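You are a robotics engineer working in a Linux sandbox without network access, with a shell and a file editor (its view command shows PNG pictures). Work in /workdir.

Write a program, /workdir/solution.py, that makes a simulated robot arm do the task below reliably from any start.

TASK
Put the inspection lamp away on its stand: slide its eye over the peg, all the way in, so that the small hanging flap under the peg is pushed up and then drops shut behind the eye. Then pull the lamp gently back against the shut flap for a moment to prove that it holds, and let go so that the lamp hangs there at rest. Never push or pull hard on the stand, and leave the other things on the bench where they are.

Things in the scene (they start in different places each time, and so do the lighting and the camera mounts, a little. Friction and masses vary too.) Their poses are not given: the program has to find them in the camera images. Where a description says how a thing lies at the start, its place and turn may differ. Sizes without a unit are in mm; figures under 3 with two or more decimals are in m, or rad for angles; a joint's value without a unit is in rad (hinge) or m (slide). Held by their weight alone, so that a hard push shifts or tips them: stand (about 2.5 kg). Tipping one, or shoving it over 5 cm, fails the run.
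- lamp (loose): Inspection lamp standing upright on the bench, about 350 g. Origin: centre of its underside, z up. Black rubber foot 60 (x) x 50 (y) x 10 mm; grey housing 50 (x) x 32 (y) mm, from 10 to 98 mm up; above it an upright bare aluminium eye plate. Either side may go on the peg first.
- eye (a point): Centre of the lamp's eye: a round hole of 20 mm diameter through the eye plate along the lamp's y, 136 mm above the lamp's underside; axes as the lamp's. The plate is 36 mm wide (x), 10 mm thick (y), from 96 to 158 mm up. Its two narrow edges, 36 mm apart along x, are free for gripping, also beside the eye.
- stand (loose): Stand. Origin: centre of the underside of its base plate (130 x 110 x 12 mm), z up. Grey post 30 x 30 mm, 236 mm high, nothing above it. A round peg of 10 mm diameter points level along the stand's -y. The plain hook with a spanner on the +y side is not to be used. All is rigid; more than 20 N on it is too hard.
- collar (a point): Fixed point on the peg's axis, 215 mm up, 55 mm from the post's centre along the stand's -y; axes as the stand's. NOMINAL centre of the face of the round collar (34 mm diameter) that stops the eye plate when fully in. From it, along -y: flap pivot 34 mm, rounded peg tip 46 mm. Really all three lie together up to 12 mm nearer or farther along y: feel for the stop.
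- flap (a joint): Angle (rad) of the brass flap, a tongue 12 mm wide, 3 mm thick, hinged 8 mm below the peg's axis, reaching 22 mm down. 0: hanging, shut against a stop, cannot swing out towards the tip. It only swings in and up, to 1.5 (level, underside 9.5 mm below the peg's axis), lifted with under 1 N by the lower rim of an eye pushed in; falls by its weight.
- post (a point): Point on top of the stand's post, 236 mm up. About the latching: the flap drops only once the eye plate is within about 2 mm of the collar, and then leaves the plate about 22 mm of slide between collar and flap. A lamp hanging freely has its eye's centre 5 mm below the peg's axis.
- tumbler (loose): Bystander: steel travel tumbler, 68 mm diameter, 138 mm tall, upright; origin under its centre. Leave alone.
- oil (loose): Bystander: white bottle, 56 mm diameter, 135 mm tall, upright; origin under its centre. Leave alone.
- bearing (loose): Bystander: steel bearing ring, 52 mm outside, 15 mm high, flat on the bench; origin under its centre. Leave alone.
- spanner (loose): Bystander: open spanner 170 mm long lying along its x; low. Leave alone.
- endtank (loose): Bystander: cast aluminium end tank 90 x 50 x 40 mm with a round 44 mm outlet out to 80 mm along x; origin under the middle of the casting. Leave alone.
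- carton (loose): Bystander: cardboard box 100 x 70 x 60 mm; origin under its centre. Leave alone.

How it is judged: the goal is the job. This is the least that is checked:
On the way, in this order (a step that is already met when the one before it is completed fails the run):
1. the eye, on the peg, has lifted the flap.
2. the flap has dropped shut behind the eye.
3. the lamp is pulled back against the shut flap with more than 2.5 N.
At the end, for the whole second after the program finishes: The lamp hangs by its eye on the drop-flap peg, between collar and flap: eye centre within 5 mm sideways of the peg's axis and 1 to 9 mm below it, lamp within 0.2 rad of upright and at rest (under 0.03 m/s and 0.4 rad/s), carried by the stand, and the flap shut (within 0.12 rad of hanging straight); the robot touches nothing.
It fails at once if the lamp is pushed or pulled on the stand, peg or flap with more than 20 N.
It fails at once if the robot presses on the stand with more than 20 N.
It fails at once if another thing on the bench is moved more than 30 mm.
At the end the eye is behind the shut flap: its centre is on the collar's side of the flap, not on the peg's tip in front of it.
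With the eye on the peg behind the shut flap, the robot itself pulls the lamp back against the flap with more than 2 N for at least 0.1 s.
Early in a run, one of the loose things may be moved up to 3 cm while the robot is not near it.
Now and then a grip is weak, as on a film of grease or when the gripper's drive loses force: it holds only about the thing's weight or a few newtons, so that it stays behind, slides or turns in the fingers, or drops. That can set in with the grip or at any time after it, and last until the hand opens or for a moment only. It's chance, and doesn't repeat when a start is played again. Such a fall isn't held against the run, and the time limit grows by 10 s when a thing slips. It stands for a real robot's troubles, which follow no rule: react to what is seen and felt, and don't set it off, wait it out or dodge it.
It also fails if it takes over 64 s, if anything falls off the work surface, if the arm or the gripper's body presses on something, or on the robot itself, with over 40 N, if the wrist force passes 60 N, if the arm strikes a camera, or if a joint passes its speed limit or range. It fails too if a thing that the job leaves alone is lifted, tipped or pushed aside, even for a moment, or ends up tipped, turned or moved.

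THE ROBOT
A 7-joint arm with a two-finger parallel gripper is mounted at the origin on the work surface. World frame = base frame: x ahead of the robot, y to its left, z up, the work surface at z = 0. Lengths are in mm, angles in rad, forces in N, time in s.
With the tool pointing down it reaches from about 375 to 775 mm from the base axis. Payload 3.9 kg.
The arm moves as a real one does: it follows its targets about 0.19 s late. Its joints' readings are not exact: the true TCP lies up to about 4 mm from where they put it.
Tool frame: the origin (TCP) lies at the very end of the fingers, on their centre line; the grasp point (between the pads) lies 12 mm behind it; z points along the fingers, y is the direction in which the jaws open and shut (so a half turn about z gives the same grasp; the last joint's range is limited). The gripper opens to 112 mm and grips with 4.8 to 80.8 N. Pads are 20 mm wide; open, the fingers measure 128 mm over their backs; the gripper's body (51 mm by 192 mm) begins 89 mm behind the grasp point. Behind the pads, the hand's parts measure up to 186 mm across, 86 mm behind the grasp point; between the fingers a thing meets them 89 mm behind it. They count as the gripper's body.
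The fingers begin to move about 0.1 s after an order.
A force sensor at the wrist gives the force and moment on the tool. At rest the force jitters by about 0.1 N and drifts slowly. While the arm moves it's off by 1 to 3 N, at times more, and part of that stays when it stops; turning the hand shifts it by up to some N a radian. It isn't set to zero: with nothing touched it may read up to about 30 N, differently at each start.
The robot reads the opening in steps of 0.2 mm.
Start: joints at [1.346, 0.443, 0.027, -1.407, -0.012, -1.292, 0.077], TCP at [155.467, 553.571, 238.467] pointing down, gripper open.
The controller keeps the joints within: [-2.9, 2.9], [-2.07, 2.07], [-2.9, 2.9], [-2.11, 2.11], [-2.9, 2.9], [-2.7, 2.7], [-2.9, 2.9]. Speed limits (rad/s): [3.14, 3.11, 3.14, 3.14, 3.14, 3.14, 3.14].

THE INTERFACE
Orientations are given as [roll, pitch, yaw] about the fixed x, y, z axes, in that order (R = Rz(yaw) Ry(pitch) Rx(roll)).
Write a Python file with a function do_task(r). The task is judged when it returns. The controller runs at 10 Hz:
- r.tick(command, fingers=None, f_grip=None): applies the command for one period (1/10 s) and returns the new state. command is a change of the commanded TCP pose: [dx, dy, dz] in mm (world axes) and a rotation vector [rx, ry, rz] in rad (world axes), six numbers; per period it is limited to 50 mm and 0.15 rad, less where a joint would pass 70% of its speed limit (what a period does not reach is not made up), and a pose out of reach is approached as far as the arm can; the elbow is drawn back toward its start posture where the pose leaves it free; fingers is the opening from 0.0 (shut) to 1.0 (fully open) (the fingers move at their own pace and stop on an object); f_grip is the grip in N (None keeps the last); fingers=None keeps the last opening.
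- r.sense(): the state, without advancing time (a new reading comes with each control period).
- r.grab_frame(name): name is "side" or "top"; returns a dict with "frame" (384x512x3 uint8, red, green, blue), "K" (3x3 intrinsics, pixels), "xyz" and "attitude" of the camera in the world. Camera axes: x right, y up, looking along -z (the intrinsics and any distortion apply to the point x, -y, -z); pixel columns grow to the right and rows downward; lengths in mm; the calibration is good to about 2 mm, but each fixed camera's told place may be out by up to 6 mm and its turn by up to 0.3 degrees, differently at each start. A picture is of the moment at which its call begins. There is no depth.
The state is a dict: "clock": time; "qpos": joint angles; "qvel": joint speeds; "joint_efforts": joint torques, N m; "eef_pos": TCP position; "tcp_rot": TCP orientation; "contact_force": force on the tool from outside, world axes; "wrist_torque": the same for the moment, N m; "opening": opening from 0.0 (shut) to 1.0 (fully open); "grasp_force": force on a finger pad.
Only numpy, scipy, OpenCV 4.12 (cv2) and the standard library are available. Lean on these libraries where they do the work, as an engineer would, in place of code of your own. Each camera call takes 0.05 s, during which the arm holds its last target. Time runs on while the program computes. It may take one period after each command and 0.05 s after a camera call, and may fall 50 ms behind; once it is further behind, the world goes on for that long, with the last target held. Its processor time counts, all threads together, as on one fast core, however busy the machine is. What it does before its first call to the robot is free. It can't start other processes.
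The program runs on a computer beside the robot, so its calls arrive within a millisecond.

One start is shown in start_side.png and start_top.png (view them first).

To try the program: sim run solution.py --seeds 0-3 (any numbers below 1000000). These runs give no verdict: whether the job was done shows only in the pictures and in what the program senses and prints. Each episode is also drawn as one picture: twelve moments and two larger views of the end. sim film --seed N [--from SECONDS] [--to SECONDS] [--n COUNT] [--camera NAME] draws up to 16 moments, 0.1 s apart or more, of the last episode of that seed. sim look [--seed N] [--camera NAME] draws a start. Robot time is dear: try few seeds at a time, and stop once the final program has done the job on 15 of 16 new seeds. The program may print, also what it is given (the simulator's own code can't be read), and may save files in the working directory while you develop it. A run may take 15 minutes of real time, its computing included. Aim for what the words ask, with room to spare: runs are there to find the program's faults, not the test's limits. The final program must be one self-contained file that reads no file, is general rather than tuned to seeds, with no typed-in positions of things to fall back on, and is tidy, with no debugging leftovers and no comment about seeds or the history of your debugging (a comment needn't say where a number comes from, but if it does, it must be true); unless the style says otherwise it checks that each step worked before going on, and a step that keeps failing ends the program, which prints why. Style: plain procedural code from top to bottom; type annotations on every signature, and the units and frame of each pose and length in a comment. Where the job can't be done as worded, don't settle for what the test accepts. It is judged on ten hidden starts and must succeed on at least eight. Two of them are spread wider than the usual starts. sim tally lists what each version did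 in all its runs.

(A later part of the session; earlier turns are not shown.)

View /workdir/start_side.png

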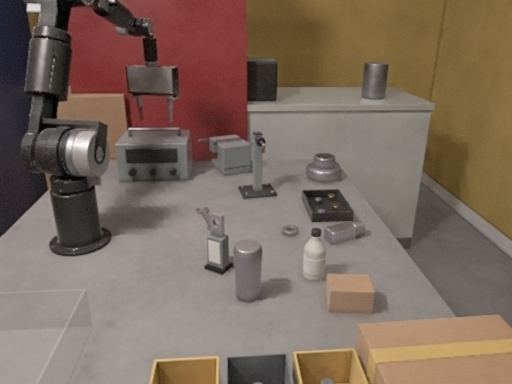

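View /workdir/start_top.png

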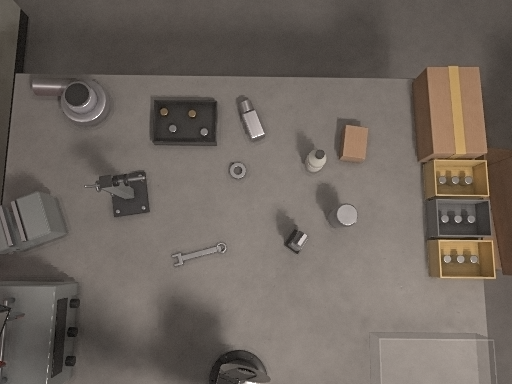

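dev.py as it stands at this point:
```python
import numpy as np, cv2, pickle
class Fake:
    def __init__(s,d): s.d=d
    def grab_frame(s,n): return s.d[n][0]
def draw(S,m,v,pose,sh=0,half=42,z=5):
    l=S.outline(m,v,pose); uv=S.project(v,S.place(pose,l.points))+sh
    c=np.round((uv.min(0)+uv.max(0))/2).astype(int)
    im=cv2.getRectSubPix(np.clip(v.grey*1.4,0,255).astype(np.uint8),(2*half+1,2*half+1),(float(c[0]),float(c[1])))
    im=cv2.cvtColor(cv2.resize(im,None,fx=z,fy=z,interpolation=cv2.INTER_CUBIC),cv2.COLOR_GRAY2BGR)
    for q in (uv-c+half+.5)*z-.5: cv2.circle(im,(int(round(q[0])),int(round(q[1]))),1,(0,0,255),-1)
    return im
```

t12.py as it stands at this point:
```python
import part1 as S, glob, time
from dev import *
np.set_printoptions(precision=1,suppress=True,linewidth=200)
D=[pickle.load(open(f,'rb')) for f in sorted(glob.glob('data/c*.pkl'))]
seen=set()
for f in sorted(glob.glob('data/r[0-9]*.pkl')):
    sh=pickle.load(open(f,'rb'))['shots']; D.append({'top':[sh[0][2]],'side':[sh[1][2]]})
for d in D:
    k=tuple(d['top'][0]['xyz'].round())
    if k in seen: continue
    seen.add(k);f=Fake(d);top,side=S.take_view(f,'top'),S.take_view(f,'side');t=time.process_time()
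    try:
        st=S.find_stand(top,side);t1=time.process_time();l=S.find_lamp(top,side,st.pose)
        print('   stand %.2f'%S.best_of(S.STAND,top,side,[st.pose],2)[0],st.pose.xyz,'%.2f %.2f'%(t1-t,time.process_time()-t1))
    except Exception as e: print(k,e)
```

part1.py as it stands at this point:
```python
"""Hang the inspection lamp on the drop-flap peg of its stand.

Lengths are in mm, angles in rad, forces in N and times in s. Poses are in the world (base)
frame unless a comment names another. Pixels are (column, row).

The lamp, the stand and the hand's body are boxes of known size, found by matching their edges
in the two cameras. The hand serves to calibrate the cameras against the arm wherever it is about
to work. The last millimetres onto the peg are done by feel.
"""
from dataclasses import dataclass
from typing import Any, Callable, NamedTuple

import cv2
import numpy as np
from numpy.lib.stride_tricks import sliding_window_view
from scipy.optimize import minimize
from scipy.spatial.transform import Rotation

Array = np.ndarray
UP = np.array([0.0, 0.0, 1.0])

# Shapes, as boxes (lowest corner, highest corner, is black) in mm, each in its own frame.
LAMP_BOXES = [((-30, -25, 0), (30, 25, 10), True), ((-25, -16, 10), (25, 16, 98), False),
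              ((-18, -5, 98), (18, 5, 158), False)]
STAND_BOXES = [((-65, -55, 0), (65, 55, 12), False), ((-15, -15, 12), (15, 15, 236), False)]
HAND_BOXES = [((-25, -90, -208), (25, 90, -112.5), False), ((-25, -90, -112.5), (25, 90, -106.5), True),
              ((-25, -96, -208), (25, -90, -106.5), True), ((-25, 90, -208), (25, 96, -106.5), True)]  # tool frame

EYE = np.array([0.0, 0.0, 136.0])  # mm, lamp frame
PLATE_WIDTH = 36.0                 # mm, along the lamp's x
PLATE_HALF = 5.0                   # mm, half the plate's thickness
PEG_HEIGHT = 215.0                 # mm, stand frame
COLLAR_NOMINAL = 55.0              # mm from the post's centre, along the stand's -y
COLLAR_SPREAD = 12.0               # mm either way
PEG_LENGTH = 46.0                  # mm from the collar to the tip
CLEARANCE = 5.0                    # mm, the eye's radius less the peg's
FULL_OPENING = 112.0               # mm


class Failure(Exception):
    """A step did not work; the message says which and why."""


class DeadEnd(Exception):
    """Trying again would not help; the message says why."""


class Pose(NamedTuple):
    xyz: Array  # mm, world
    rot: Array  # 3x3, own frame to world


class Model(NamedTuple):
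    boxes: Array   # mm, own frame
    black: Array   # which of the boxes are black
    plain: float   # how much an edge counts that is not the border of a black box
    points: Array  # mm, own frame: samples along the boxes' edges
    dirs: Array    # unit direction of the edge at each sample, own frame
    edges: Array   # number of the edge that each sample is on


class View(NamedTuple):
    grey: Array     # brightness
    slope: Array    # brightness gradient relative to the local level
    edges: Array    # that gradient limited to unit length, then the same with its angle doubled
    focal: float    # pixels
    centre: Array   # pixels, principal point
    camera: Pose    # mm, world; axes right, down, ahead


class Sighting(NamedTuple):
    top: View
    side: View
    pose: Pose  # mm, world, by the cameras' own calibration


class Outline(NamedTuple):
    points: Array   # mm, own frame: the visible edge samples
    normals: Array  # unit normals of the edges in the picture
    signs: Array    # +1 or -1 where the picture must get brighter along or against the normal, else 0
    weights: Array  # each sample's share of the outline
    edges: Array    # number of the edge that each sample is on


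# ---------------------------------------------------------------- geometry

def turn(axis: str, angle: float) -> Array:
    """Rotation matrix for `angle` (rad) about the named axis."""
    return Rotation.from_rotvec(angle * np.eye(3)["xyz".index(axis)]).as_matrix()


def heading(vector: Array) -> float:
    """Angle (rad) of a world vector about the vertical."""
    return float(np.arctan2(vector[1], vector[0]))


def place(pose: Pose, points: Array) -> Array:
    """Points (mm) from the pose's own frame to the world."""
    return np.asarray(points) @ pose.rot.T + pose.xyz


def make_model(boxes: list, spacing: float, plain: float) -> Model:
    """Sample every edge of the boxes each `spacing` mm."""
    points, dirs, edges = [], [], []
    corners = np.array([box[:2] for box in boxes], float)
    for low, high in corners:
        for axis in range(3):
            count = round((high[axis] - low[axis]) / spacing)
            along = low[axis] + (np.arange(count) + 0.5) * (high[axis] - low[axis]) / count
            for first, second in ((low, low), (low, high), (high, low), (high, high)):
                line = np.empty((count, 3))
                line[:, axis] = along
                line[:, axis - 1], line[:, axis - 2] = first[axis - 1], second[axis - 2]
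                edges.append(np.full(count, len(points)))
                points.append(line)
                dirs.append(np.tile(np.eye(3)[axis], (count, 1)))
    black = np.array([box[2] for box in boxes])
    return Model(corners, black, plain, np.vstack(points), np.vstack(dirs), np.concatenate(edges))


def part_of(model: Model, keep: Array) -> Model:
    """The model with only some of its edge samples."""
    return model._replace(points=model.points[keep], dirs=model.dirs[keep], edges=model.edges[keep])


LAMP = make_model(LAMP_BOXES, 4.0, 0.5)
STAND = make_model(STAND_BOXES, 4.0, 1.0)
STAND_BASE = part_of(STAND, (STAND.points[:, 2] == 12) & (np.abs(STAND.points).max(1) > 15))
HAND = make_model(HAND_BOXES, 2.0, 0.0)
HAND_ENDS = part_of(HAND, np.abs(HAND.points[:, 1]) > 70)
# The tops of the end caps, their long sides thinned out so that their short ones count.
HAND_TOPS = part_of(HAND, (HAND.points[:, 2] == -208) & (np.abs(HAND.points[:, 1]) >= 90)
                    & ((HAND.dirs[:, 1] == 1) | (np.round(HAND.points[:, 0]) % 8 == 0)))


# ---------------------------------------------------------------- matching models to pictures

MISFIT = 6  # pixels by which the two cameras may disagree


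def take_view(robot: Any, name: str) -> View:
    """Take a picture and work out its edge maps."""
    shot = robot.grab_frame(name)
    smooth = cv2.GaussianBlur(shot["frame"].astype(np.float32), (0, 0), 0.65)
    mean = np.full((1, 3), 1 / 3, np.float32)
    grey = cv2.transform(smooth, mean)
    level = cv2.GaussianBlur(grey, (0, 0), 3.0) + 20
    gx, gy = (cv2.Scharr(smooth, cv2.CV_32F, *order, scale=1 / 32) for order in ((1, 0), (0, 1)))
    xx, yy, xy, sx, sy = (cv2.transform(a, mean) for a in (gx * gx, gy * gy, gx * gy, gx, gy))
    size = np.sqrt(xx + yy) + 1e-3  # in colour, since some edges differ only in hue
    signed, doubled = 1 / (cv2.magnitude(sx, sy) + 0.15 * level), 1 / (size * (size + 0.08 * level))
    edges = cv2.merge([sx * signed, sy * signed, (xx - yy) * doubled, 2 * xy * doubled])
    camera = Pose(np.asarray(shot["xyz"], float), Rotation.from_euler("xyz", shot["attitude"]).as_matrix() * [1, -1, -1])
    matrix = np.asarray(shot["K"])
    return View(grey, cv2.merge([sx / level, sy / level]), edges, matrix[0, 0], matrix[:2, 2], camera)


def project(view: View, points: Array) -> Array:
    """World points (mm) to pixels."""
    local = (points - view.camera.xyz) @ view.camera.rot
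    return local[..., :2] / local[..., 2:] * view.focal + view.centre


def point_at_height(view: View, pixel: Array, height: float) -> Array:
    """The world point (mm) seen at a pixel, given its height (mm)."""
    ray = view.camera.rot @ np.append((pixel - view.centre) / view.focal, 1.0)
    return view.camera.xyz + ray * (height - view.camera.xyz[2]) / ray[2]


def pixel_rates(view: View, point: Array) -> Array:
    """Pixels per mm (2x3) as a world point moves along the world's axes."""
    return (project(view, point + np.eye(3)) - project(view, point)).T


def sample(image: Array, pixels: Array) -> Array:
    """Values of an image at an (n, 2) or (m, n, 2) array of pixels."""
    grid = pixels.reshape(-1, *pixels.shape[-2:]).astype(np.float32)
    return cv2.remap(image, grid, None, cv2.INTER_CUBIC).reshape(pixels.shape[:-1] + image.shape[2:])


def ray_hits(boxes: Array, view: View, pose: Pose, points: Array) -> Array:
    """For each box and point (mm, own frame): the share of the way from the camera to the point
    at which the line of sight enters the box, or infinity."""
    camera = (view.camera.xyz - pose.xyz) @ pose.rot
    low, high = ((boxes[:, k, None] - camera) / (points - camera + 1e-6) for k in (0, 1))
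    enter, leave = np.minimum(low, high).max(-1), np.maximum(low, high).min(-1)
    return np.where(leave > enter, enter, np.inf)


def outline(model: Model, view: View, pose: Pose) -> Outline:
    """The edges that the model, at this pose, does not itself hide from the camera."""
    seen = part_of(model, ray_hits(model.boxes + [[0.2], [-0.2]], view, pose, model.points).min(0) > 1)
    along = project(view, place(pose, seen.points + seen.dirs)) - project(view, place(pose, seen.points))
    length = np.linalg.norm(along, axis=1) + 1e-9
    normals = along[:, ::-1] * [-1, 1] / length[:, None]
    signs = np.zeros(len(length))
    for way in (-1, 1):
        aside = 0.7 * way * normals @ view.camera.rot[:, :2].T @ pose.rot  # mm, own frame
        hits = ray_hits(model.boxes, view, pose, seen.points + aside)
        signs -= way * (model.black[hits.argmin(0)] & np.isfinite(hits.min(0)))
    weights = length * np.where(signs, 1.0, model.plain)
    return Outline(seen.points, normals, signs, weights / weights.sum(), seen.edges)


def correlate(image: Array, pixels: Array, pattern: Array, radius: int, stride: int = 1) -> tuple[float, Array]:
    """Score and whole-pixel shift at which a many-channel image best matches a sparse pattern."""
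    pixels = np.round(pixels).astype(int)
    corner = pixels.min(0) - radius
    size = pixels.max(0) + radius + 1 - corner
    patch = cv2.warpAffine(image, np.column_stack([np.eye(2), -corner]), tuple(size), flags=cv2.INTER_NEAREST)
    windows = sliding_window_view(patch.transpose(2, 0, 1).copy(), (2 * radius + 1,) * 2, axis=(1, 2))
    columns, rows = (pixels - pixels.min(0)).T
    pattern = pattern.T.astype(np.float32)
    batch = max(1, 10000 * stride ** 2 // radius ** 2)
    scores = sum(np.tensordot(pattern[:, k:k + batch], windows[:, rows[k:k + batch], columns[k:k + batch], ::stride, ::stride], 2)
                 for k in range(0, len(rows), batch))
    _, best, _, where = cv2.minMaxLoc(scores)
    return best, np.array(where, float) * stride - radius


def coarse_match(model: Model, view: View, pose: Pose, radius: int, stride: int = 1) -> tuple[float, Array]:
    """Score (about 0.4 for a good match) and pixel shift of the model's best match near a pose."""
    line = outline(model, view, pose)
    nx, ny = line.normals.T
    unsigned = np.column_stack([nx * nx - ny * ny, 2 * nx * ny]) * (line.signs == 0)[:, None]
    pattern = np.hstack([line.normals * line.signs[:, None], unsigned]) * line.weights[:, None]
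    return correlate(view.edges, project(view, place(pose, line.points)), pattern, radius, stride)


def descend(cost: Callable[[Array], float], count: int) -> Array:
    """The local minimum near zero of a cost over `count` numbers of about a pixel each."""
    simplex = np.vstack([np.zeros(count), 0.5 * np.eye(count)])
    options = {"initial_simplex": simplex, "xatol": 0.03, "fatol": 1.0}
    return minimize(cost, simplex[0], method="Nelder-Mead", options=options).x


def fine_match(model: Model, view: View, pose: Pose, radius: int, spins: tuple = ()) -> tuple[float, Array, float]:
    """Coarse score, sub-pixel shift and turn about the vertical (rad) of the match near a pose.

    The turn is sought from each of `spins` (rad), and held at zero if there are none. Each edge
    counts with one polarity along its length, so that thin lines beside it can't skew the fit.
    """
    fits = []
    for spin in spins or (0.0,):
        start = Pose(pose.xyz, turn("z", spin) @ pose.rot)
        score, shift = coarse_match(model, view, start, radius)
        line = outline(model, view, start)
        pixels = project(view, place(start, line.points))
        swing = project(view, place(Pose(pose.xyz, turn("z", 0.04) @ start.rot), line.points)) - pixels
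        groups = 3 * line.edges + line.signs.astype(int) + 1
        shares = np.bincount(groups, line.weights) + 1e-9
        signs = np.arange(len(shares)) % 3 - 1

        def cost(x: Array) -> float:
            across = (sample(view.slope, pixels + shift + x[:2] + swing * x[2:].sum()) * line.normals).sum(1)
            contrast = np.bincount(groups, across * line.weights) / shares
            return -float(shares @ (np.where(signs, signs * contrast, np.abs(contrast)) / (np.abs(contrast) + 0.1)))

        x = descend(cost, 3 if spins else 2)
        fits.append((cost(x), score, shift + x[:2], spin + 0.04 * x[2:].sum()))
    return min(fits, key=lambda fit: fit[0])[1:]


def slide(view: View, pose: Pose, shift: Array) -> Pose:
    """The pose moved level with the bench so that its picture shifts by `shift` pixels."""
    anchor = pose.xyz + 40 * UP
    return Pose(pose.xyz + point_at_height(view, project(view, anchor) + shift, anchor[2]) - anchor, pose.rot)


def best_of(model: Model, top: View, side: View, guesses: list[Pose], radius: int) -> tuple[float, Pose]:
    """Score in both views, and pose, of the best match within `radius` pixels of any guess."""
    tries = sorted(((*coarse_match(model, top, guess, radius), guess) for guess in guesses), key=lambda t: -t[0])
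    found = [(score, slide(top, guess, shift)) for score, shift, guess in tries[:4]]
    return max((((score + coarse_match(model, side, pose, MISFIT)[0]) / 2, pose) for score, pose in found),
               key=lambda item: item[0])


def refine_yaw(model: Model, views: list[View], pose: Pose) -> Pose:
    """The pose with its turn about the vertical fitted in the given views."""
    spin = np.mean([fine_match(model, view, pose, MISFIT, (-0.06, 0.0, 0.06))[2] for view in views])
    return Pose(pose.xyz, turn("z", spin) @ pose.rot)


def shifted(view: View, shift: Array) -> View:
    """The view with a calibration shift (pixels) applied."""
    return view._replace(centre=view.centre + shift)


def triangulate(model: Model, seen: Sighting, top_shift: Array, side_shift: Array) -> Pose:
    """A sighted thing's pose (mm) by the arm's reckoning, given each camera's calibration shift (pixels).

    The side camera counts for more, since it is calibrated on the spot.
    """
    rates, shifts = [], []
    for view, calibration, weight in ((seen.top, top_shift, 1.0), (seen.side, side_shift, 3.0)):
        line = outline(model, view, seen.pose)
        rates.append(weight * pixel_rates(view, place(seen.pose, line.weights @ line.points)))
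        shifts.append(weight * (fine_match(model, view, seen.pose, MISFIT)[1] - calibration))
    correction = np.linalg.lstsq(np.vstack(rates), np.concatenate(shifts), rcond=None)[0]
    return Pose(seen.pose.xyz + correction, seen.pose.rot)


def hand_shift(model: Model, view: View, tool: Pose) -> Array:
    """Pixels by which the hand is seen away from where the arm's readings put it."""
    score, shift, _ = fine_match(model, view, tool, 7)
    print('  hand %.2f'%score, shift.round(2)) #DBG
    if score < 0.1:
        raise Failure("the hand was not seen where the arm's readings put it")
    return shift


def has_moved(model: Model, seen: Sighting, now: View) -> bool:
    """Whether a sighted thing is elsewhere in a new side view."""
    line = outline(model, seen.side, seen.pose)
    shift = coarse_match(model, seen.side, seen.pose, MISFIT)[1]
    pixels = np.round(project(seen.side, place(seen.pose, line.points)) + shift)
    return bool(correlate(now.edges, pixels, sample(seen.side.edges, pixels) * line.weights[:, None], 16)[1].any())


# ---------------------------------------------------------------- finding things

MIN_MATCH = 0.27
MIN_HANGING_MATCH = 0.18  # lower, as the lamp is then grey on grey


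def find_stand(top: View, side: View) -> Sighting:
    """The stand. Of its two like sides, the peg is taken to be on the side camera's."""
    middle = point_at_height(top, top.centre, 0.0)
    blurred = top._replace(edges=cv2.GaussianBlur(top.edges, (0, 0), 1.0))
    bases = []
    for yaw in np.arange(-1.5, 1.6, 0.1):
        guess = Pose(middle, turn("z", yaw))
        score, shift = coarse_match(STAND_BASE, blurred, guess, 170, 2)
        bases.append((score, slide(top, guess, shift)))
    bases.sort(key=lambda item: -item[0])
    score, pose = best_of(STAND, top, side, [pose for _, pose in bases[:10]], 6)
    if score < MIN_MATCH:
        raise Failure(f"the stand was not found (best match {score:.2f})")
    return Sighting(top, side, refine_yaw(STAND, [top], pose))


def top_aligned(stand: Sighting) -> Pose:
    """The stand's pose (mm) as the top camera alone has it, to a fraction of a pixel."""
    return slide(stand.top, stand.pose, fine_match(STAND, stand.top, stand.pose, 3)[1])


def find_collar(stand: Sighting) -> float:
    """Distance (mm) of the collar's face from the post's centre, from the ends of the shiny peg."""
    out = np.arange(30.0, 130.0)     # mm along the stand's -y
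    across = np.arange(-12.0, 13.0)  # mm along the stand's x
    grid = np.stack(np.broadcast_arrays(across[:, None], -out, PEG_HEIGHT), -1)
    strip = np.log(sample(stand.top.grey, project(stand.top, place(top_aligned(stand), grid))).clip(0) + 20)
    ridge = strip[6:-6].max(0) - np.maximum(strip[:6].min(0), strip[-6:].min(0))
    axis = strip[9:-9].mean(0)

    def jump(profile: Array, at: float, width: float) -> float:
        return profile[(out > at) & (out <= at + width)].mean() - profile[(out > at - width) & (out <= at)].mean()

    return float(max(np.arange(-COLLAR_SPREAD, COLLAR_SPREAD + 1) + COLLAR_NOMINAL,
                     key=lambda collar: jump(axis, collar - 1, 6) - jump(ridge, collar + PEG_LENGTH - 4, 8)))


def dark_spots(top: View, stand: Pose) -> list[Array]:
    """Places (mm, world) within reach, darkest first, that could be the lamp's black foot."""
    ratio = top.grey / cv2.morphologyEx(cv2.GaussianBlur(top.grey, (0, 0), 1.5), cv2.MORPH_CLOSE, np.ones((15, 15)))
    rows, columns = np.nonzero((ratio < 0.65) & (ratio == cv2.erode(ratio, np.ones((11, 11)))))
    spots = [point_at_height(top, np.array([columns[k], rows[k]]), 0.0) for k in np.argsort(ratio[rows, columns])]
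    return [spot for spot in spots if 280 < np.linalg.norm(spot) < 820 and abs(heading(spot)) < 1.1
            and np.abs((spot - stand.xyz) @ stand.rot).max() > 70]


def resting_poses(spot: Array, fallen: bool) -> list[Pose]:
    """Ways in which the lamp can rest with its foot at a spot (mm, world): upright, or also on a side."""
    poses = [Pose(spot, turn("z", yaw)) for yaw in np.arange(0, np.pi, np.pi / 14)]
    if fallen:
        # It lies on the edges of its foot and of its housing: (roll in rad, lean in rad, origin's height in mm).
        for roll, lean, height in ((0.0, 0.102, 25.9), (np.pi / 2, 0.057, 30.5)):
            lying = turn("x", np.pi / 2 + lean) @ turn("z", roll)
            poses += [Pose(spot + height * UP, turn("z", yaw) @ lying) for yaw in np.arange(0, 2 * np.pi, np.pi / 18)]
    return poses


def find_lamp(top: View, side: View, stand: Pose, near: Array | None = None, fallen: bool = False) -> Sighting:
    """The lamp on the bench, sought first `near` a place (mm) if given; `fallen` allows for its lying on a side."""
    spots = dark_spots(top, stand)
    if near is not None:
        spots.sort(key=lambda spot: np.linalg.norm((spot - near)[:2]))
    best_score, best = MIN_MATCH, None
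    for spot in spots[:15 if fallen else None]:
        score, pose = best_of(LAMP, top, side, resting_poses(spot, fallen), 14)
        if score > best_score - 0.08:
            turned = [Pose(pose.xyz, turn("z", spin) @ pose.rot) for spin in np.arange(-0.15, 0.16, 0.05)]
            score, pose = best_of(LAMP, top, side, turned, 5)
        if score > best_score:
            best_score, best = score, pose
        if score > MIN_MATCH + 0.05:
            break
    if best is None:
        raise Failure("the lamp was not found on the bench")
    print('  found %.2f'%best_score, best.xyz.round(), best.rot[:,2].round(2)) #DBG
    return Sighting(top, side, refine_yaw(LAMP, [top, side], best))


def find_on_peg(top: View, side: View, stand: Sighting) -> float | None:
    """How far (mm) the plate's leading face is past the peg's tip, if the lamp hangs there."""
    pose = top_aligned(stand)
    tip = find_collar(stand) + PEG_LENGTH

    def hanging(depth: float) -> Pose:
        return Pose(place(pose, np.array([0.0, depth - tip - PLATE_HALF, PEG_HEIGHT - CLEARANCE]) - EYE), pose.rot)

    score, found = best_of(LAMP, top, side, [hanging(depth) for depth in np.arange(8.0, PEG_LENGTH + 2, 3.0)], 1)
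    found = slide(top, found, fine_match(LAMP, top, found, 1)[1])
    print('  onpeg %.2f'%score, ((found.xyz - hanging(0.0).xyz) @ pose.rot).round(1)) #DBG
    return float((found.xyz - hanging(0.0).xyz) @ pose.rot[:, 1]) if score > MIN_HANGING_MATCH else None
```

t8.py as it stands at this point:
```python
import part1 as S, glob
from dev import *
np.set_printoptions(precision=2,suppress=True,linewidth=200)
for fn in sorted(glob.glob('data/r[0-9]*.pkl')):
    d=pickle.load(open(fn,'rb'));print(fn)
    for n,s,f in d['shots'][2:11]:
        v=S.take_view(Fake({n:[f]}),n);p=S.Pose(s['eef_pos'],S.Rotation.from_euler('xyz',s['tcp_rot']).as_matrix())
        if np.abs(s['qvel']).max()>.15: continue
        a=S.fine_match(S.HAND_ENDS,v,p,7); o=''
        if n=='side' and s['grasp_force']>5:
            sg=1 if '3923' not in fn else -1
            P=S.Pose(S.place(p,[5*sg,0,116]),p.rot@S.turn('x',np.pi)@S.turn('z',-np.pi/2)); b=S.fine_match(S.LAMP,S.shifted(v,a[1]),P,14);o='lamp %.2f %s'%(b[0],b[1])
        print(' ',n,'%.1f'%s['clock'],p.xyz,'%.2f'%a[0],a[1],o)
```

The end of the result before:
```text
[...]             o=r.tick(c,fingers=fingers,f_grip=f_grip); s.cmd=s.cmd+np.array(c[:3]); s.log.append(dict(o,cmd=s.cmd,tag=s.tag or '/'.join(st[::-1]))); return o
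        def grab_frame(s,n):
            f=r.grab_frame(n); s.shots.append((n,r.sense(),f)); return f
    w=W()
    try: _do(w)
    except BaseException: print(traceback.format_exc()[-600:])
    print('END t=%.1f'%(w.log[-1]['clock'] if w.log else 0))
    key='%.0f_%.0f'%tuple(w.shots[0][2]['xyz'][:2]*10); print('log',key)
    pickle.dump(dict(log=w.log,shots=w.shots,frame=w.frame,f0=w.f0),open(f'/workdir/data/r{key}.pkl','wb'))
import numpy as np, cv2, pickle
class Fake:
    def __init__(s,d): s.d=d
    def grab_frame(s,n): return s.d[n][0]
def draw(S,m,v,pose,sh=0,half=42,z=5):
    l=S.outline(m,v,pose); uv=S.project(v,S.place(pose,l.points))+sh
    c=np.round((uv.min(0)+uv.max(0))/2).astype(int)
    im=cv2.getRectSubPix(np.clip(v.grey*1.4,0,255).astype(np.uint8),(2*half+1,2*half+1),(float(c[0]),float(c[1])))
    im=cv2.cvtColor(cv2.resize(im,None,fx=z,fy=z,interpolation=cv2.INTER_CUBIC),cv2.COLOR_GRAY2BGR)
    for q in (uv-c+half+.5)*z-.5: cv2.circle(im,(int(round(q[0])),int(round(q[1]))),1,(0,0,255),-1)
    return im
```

```bash
cd /workdir && export OMP_NUM_THREADS=1 OPENBLAS_NUM_THREADS=1; cat > t13.py <<'E'
import part1 as S
from dev import *
np.set_printoptions(precision=1,suppress=True,linewidth=200)
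ims=[]
for k in ['3597_-344','3772_-24','3875_-53','3887_-299']:
    sh=pickle.load(open(f'data/r{k}.pkl','rb'))['shots']; d={'top':[sh[0][2]],'side':[sh[1][2]]}
    f=Fake(d);top,side=S.take_view(f,'top'),S.take_view(f,'side')
    middle=S.point_at_height(top,top.centre,0.)
    bl=top._replace(edges=cv2.GaussianBlur(top.edges,(0,0),1.0))
    im=np.ascontiguousarray(sh[0][2]['frame'][...,::-1])
    print(k)
    for yaw in np.arange(-1.5,1.6,.1):
        g=S.Pose(middle,S.turn('z',yaw)); sc,s=S.coarse_match(S.STAND_BASE,bl,g,170,2); p=S.slide(top,g,s)
        if abs(yaw)<.25 or abs(yaw)>1.35: print('  %.1f %.2f'%(yaw,sc),p.xyz)
        cv2.circle(im,tuple(S.project(top,p.xyz).astype(int)),2,(0,0,255),-1)
    ims.append(im)
cv2.imwrite('pics/z.png',cv2.resize(np.vstack([np.hstack(ims[:2]),np.hstack(ims[2:])]),None,fx=1.5,fy=1.5))
E
python3 t13.py
```

View /workdir/pics/z.png

```text
3597_-344
  -1.5 0.35 [774.5 199.2   0. ]
  -1.4 0.30 [774.5 199.2   0. ]
  -0.2 0.29 [761.9 211.3   0. ]
  -0.1 0.38 [781.3 217.9   0. ]
  0.0 0.45 [781.3 217.9   0. ]
  0.1 0.35 [781.2 211.7   0. ]
  0.2 0.27 [774.7 211.6   0. ]
  1.4 0.33 [768.2 205.3   0. ]
  1.5 0.40 [768.2 205.3   0. ]
3772_-24
  -1.5 0.25 [828.4 510.9   0. ]
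  -1.4 0.24 [835.  505.1   0. ]
  -0.2 0.28 [765.1 220.9   0. ]
  -0.1 0.33 [771.2 233.6   0. ]
  0.0 0.37 [777.8 227.7   0. ]
  0.1 0.29 [761.4 121.7   0. ]
  0.2 0.23 [765.6 202.3   0. ]
  1.4 0.26 [828.4 510.9   0. ]
  1.5 0.29 [758.7 220.5   0. ]
3875_-53
  -1.5 0.28 [790.4 135.3   0. ]
  -1.4 0.23 [783.9 141.3   0. ]
  -0.2 0.26 [776.7 227.5   0. ]
  -0.1 0.31 [784. 129.   0.]
  0.0 0.35 [771.2 128.8   0. ]
  0.1 0.28 [771.2 128.8   0. ]
  0.2 0.24 [771.1 141.1   0. ]
  1.4 0.25 [783.3 209.2   0. ]
  1.5 0.30 [783.3 203.    0. ]
3887_-299
  -1.5 0.22 [791.6 153.2   0. ]
  -1.4 0.21 [841.8 498.2   0. ]
  -0.2 0.21 [778.4 239.8   0. ]
  -0.1 0.27 [772.4 140.3   0. ]
  0.0 0.36 [772.4 140.3   0. ]
  0.1 0.29 [772.4 140.3   0. ]
  0.2 0.24 [772.3 152.7   0. ]
  1.4 0.20 [791.5 171.9   0. ]
  1.5 0.22 [791.5 171.9   0. ]
```

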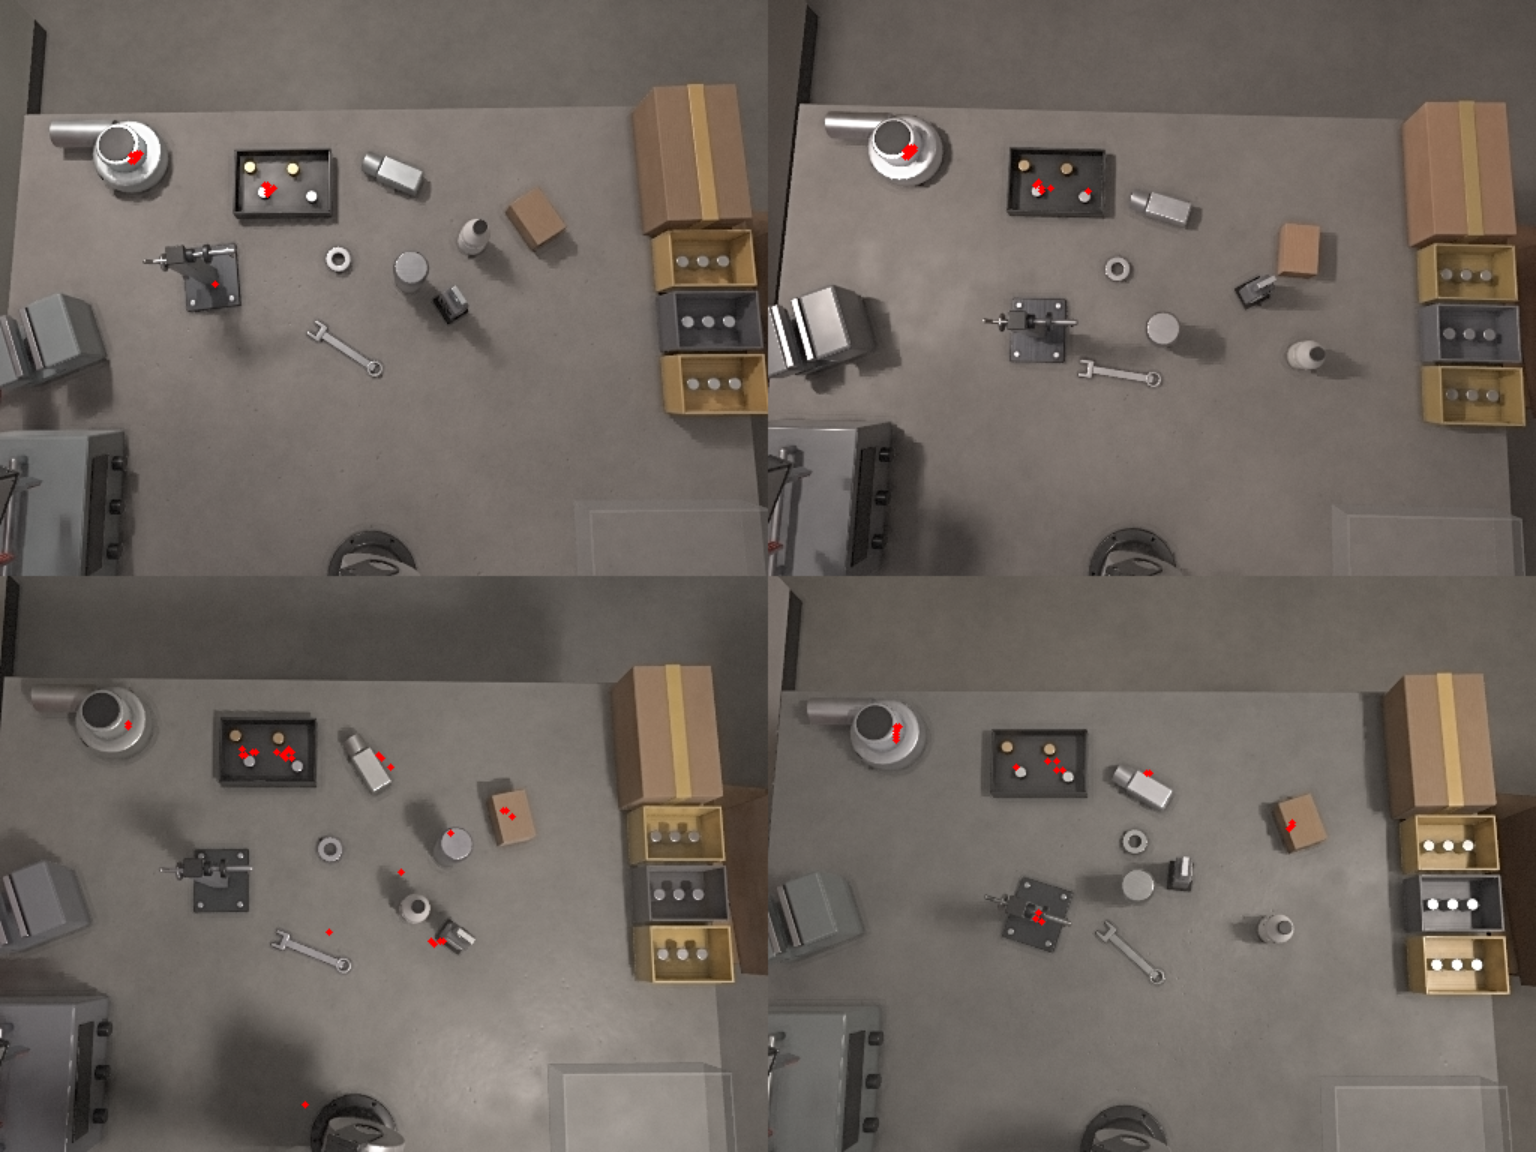

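```bash
cd /workdir && export OMP_NUM_THREADS=1 OPENBLAS_NUM_THREADS=1; python3 - <<'E'
s=open('part1.py').read()
old=s[s.index('def correlate('):s.index('def descend(')]
new='''def correlate(image: Array, pixels: Array, pattern: Array, radius: int, stride: int = 1) -> Array:
    """How well a many-channel image matches a sparse pattern, at each shift of up to `radius` pixels."""
    pixels = np.round(pixels).astype(int)
    corner = pixels.min(0) - radius
    size = pixels.max(0) + radius + 1 - corner
    patch = cv2.warpAffine(image, np.column_stack([np.eye(2), -corner]), tuple(size), flags=cv2.INTER_NEAREST)
    windows = sliding_window_view(patch.transpose(2, 0, 1).copy(), (2 * radius + 1,) * 2, axis=(1, 2))
    windows = windows[..., ::stride, ::stride]
    columns, rows = (pixels - pixels.min(0)).T
    pattern = pattern.T.astype(np.float32)
    batch = max(1, 10000 * stride ** 2 // radius ** 2)
    return sum(np.tensordot(pattern[:, k:k + batch], windows[:, rows[k:k + batch], columns[k:k + batch]], 2)
               for k in range(0, len(rows), batch))


def peak(scores: Array) -> tuple[float, Array]:
    """The best score in a map of them, and its shift (pixels) from the map's middle."""
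    _, best, _, where = cv2.minMaxLoc(scores)
    return best, np.array(where, float) - len(scores) // 2


def match_map(model: Model, view: View, pose: Pose, radius: int, stride: int = 1) -> Array:
    """The model's score (about 0.4 for a good match) at each pixel shift from a pose."""
    line = outline(model, view, pose)
    nx, ny = line.normals.T
    unsigned = np.column_stack([nx * nx - ny * ny, 2 * nx * ny]) * (line.signs == 0)[:, None]
    pattern = np.hstack([line.normals * line.signs[:, None], unsigned]) * line.weights[:, None]
    return correlate(view.edges, project(view, place(pose, line.points)), pattern, radius, stride)


def coarse_match(model: Model, view: View, pose: Pose, radius: int) -> tuple[float, Array]:
    """Score and whole-pixel shift of the model's best match within `radius` pixels of a pose."""
    return peak(match_map(model, view, pose, radius))


'''
s=s.replace(old,new)
s=s.replace('''    return bool(correlate(now.edges, pixels, sample(seen.side.edges, pixels) * line.weights[:, None], 16)[1].any())''','''    pattern = sample(seen.side.edges, pixels) * line.weights[:, None]
    return bool(peak(correlate(now.edges, pixels, pattern, 16))[1].any())''')
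old=s[s.index('    middle = point_at_height(top, top.centre'):s.index('    if score < MIN_MATCH:\n        raise Failure(f"the stand')]
new='''    radius, stride = 170, 2  # pixels
    blurred = top._replace(edges=cv2.GaussianBlur(top.edges, (0, 0), 1.0))
    turns = [Pose(point_at_height(top, top.centre, 0.0), turn("z", yaw)) for yaw in np.arange(-1.5, 1.6, 0.1)]
    scores = np.array([match_map(STAND_BASE, blurred, pose, radius, stride) for pose in turns])
    best = scores.max(0)
    places = np.argwhere(best == cv2.dilate(best, np.ones((13, 13))))
    matches = []
    for row, column in sorted(places, key=lambda where: -best[tuple(where)])[:12]:
        shift = np.array([column, row]) * stride - radius
        guesses = [slide(top, turns[k], shift) for k in np.argsort(-scores[:, row, column])[:3]]
        matches.append(best_of(STAND, top, side, guesses, 4))
    print('  stands', np.round([m[0] for m in matches], 2)) #DBG
    score, pose = max(matches, key=lambda match: match[0])
'''
s=s.replace(old,new)
s=s.replace("STAND_BOXES = [((-65, -55, 0), (65, 55, 12), False)","STAND_BOXES = [((-65, -55, 0), (65, 55, 12), False)")
open('part1.py','w').write(s)
E
sed -i 's/precision=1/precision=2/' t12.py; python3 t12.py
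```

```text
  stands [0.13 0.14 0.35 0.11 0.11 0.09 0.08 0.07 0.13 0.06 0.08 0.13]
  found 0.34 [ 534. -116.    0.] [0. 0. 1.]
   stand 0.38 [530.54 199.21   0.  ] 0.98 0.19
  stands [0.15 0.41 0.15 0.09 0.07 0.12 0.08 0.08 0.05 0.14 0.03 0.11]
  found 0.43 [560. -29.   0.] [0. 0. 1.]
   stand 0.42 [588.9  361.03   0.  ] 0.91 0.12
  stands [0.12 0.37 0.12 0.1  0.1  0.13 0.07 0.07 0.11 0.07 0.06 0.06]
  found 0.40 [ 553. -307.    0.] [0. 0. 1.]
   stand 0.38 [588.47 202.91   0.  ] 0.89 0.12
  stands [0.17 0.11 0.38 0.1  0.1  0.08 0.08 0.07 0.05 0.08 0.01 0.07]
  found 0.35 [ 397. -180.    0.] [0. 0. 1.]
   stand 0.38 [497.46 339.97   0.  ] 0.75 0.16
  stands [0.16 0.46 0.09 0.07 0.11 0.1  0.13 0.1  0.05 0.05 0.11 0.09]
  found 0.42 [ 440. -385.    0.] [0. 0. 1.]
   stand 0.45 [626.56 342.33   0.  ] 0.73 0.11
  stands [0.09 0.4  0.13 0.13 0.1  0.09 0.12 0.08 0.09 0.12 0.05 0.1 ]
  found 0.34 [557. -81.   0.] [0. 0. 1.]
   stand 0.41 [597.49 286.7    0.  ] 0.71 0.13
  stands [0.14 0.32 0.11 0.09 0.06 0.11 0.09 0.12 0.11 0.09 0.04 0.07]
  found 0.45 [ 393. -346.    0.] [0. 0. 1.]
   stand 0.34 [471.56 173.07   0.  ] 0.70 0.10
  stands [ 0.13  0.38  0.09  0.14  0.09  0.1   0.08  0.02  0.05  0.08 -0.01  0.1 ]
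  found 0.38 [ 468. -170.    0.] [0. 0. 1.]
   stand 0.38 [600.95 237.86   0.  ] 0.70 0.31
  stands [0.37 0.17 0.08 0.1  0.11 0.06 0.07 0.06 0.09 0.11 0.07 0.11]
  found 0.44 [ 682. -117.    0.] [0. 0. 1.]
   stand 0.37 [579.98 209.78   0.  ] 0.80 0.11
  stands [0.12 0.44 0.14 0.11 0.12 0.08 0.05 0.12 0.1  0.08 0.09 0.1 ]
  found 0.41 [ 525. -258.    0.] [0. 0. 1.]
   stand 0.46 [585.94 200.91   0.  ] 0.79 0.18
  stands [0.12 0.41 0.11 0.11 0.09 0.09 0.1  0.07 0.1  0.12 0.04 0.07]
  found 0.44 [ 404. -343.    0.] [0. 0. 1.]
   stand 0.43 [559.05 308.38   0.  ] 0.78 0.25
  stands [0.13 0.14 0.38 0.09 0.12 0.1  0.1  0.1  0.09 0.08 0.09 0.06]
  found 0.43 [ 583. -299.    0.] [0. 0. 1.]
   stand 0.38 [483.55 356.51   0.  ] 0.75 0.15
  stands [0.11 0.49 0.12 0.09 0.1  0.09 0.04 0.12 0.1  0.09 0.07 0.08]
  found 0.43 [ 466. -213.    0.] [0. 0. 1.]
   stand 0.50 [560.61 365.93   0.  ] 0.75 0.11
  stands [0.39 0.11 0.15 0.12 0.09 0.05 0.08 0.09 0.13 0.08 0.07 0.14]
  found 0.41 [602. -98.   0.] [0. 0. 1.]
   stand 0.40 [445.39 166.     0.  ] 0.79 0.11
  stands [0.16 0.09 0.43 0.12 0.1  0.09 0.01 0.11 0.06 0.07 0.03 0.08]
  found 0.41 [664. -76.   0.] [0. 0. 1.]
   stand 0.43 [505.85 287.47   0.  ] 0.75 0.11
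  stands [0.4  0.13 0.12 0.11 0.12 0.09 0.08 0.14 0.09 0.1  0.06 0.11]
  found 0.37 [471.  -4.   0.] [0. 0. 1.]
   stand 0.40 [549.9  120.89   0.  ] 0.75 0.19
  stands [0.12 0.15 0.39 0.09 0.1  0.1  0.1  0.1  0.11 0.09 0.1  0.07]
  found 0.38 [ 518. -165.    0.] [0. 0. 1.]
   stand 0.40 [582.22 323.13   0.  ] 0.75 0.19
  stands [0.13 0.07 0.34 0.1  0.1  0.09 0.07 0.09 0.08 0.09 0.11 0.04]
  found 0.38 [ 542. -295.    0.] [0. 0. 1.]
   stand 0.34 [574.78 185.06   0.  ] 0.79 0.16
  stands [0.11 0.14 0.35 0.11 0.12 0.11 0.1  0.1  0.1  0.08 0.04 0.1 ]
  found 0.44 [531. -99.   0.] [0. 0. 1.]
   stand 0.36 [494.2  138.67   0.  ] 0.83 0.12
  stands [0.12 0.37 0.17 0.09 0.1  0.09 0.13 0.05 0.06 0.05 0.08 0.05]
  found 0.43 [ 530. -255.    0.] [0. 0. 1.]
   stand 0.36 [473.14 158.39   0.  ] 0.89 0.10
  stands [0.1  0.14 0.15 0.13 0.27 0.07 0.1  0.09 0.1  0.1  0.05 0.07]
  found 0.43 [ 552. -224.    0.] [0. 0. 1.]
   stand 0.27 [462.04 211.8    0.  ] 0.75 0.15
  stands [0.45 0.14 0.11 0.1  0.11 0.05 0.07 0.11 0.11 0.1  0.06 0.08]
  found 0.41 [ 552. -191.    0.] [0. 0. 1.]
   stand 0.45 [589.1  254.33   0.  ] 0.74 0.10
  stands [0.15 0.39 0.08 0.11 0.12 0.13 0.12 0.1  0.1  0.1  0.1  0.07]
  found 0.32 [515. -66.   0.] [0. 0. 1.]
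   stand 0.39 [597.93 210.03   0.  ] 0.70 2.15
  stands [0.11 0.13 0.39 0.14 0.18 0.11 0.09 0.06 0.05 0.04 0.1  0.05]
  found 0.43 [ 558. -266.    0.] [0. 0. 1.]
   stand 0.40 [484.7  320.13   0.  ] 0.74 0.13
  stands [0.15 0.43 0.1  0.09 0.08 0.1  0.07 0.11 0.06 0.05 0.08 0.06]
  found 0.40 [ 395. -207.    0.] [0. 0. 1.]
   stand 0.43 [509.37 268.71   0.  ] 0.77 0.28
  stands [0.13 0.1  0.29 0.11 0.11 0.04 0.11 0.07 0.06 0.05 0.02 0.02]
  found 0.36 [ 546. -107.    0.] [0. 0. 1.]
   stand 0.29 [465.25 184.37   0.  ] 0.80 0.15
  stands [0.13 0.48 0.1  0.09 0.12 0.1  0.06 0.06 0.09 0.05 0.09 0.06]
  found 0.41 [ 389. -369.    0.] [0. 0. 1.]
   stand 0.48 [575.75 300.73   0.  ] 0.75 0.25
```

```bash
cd /workdir && export OMP_NUM_THREADS=1 OPENBLAS_NUM_THREADS=1; python3 - <<'E'
s=open('part1.py').read()
s=s.replace('''MIN_MATCH = 0.27
''','''MIN_STAND_MATCH = 0.21
MIN_LAMP_MATCH = 0.27
''').replace('''    if score < MIN_MATCH:
        raise Failure(f"the stand''','''    if score < MIN_STAND_MATCH:
        raise Failure(f"the stand''').replace('= MIN_MATCH,','= MIN_LAMP_MATCH,').replace('> MIN_MATCH +','> MIN_LAMP_MATCH +')
open('part1.py','w').write(s)
E
cat > t14.py <<'E'
import part1 as S,glob
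from dev import *
np.set_printoptions(precision=2,suppress=True,linewidth=200)
rows=[]
for f in sorted(glob.glob('data/r[0-9]*.pkl')):
    sh=pickle.load(open(f,'rb'))['shots']; d={'top':[sh[0][2]],'side':[sh[1][2]]}
    fk=Fake(d);top,side=S.take_view(fk,'top'),S.take_view(fk,'side')
    if '3869_-290' not in f and '3887_-299' not in f and '3875_-53' not in f: continue
    st=S.find_stand(top,side); l=S.find_lamp(top,side,st.pose)
    rows.append(np.hstack([draw(S,S.LAMP,top,l.pose,z=4),draw(S,S.LAMP,side,l.pose,z=4),draw(S,S.STAND,top,st.pose,z=4),draw(S,S.STAND,side,st.pose,half=42,z=4)]))
cv2.imwrite('pics/z.png',np.vstack(rows))
E
python3 t14.py
```

View /workdir/pics/z.png

```text
  stands [0.15 0.39 0.08 0.11 0.12 0.13 0.12 0.1  0.1  0.1  0.1  0.07]
  found 0.32 [515. -66.   0.] [0. 0. 1.]
  stands [0.15 0.43 0.1  0.09 0.08 0.1  0.07 0.11 0.06 0.05 0.08 0.06]
  found 0.40 [ 395. -207.    0.] [0. 0. 1.]
  stands [0.13 0.1  0.29 0.11 0.11 0.04 0.11 0.07 0.06 0.05 0.02 0.02]
  found 0.36 [ 546. -107.    0.] [0. 0. 1.]
```

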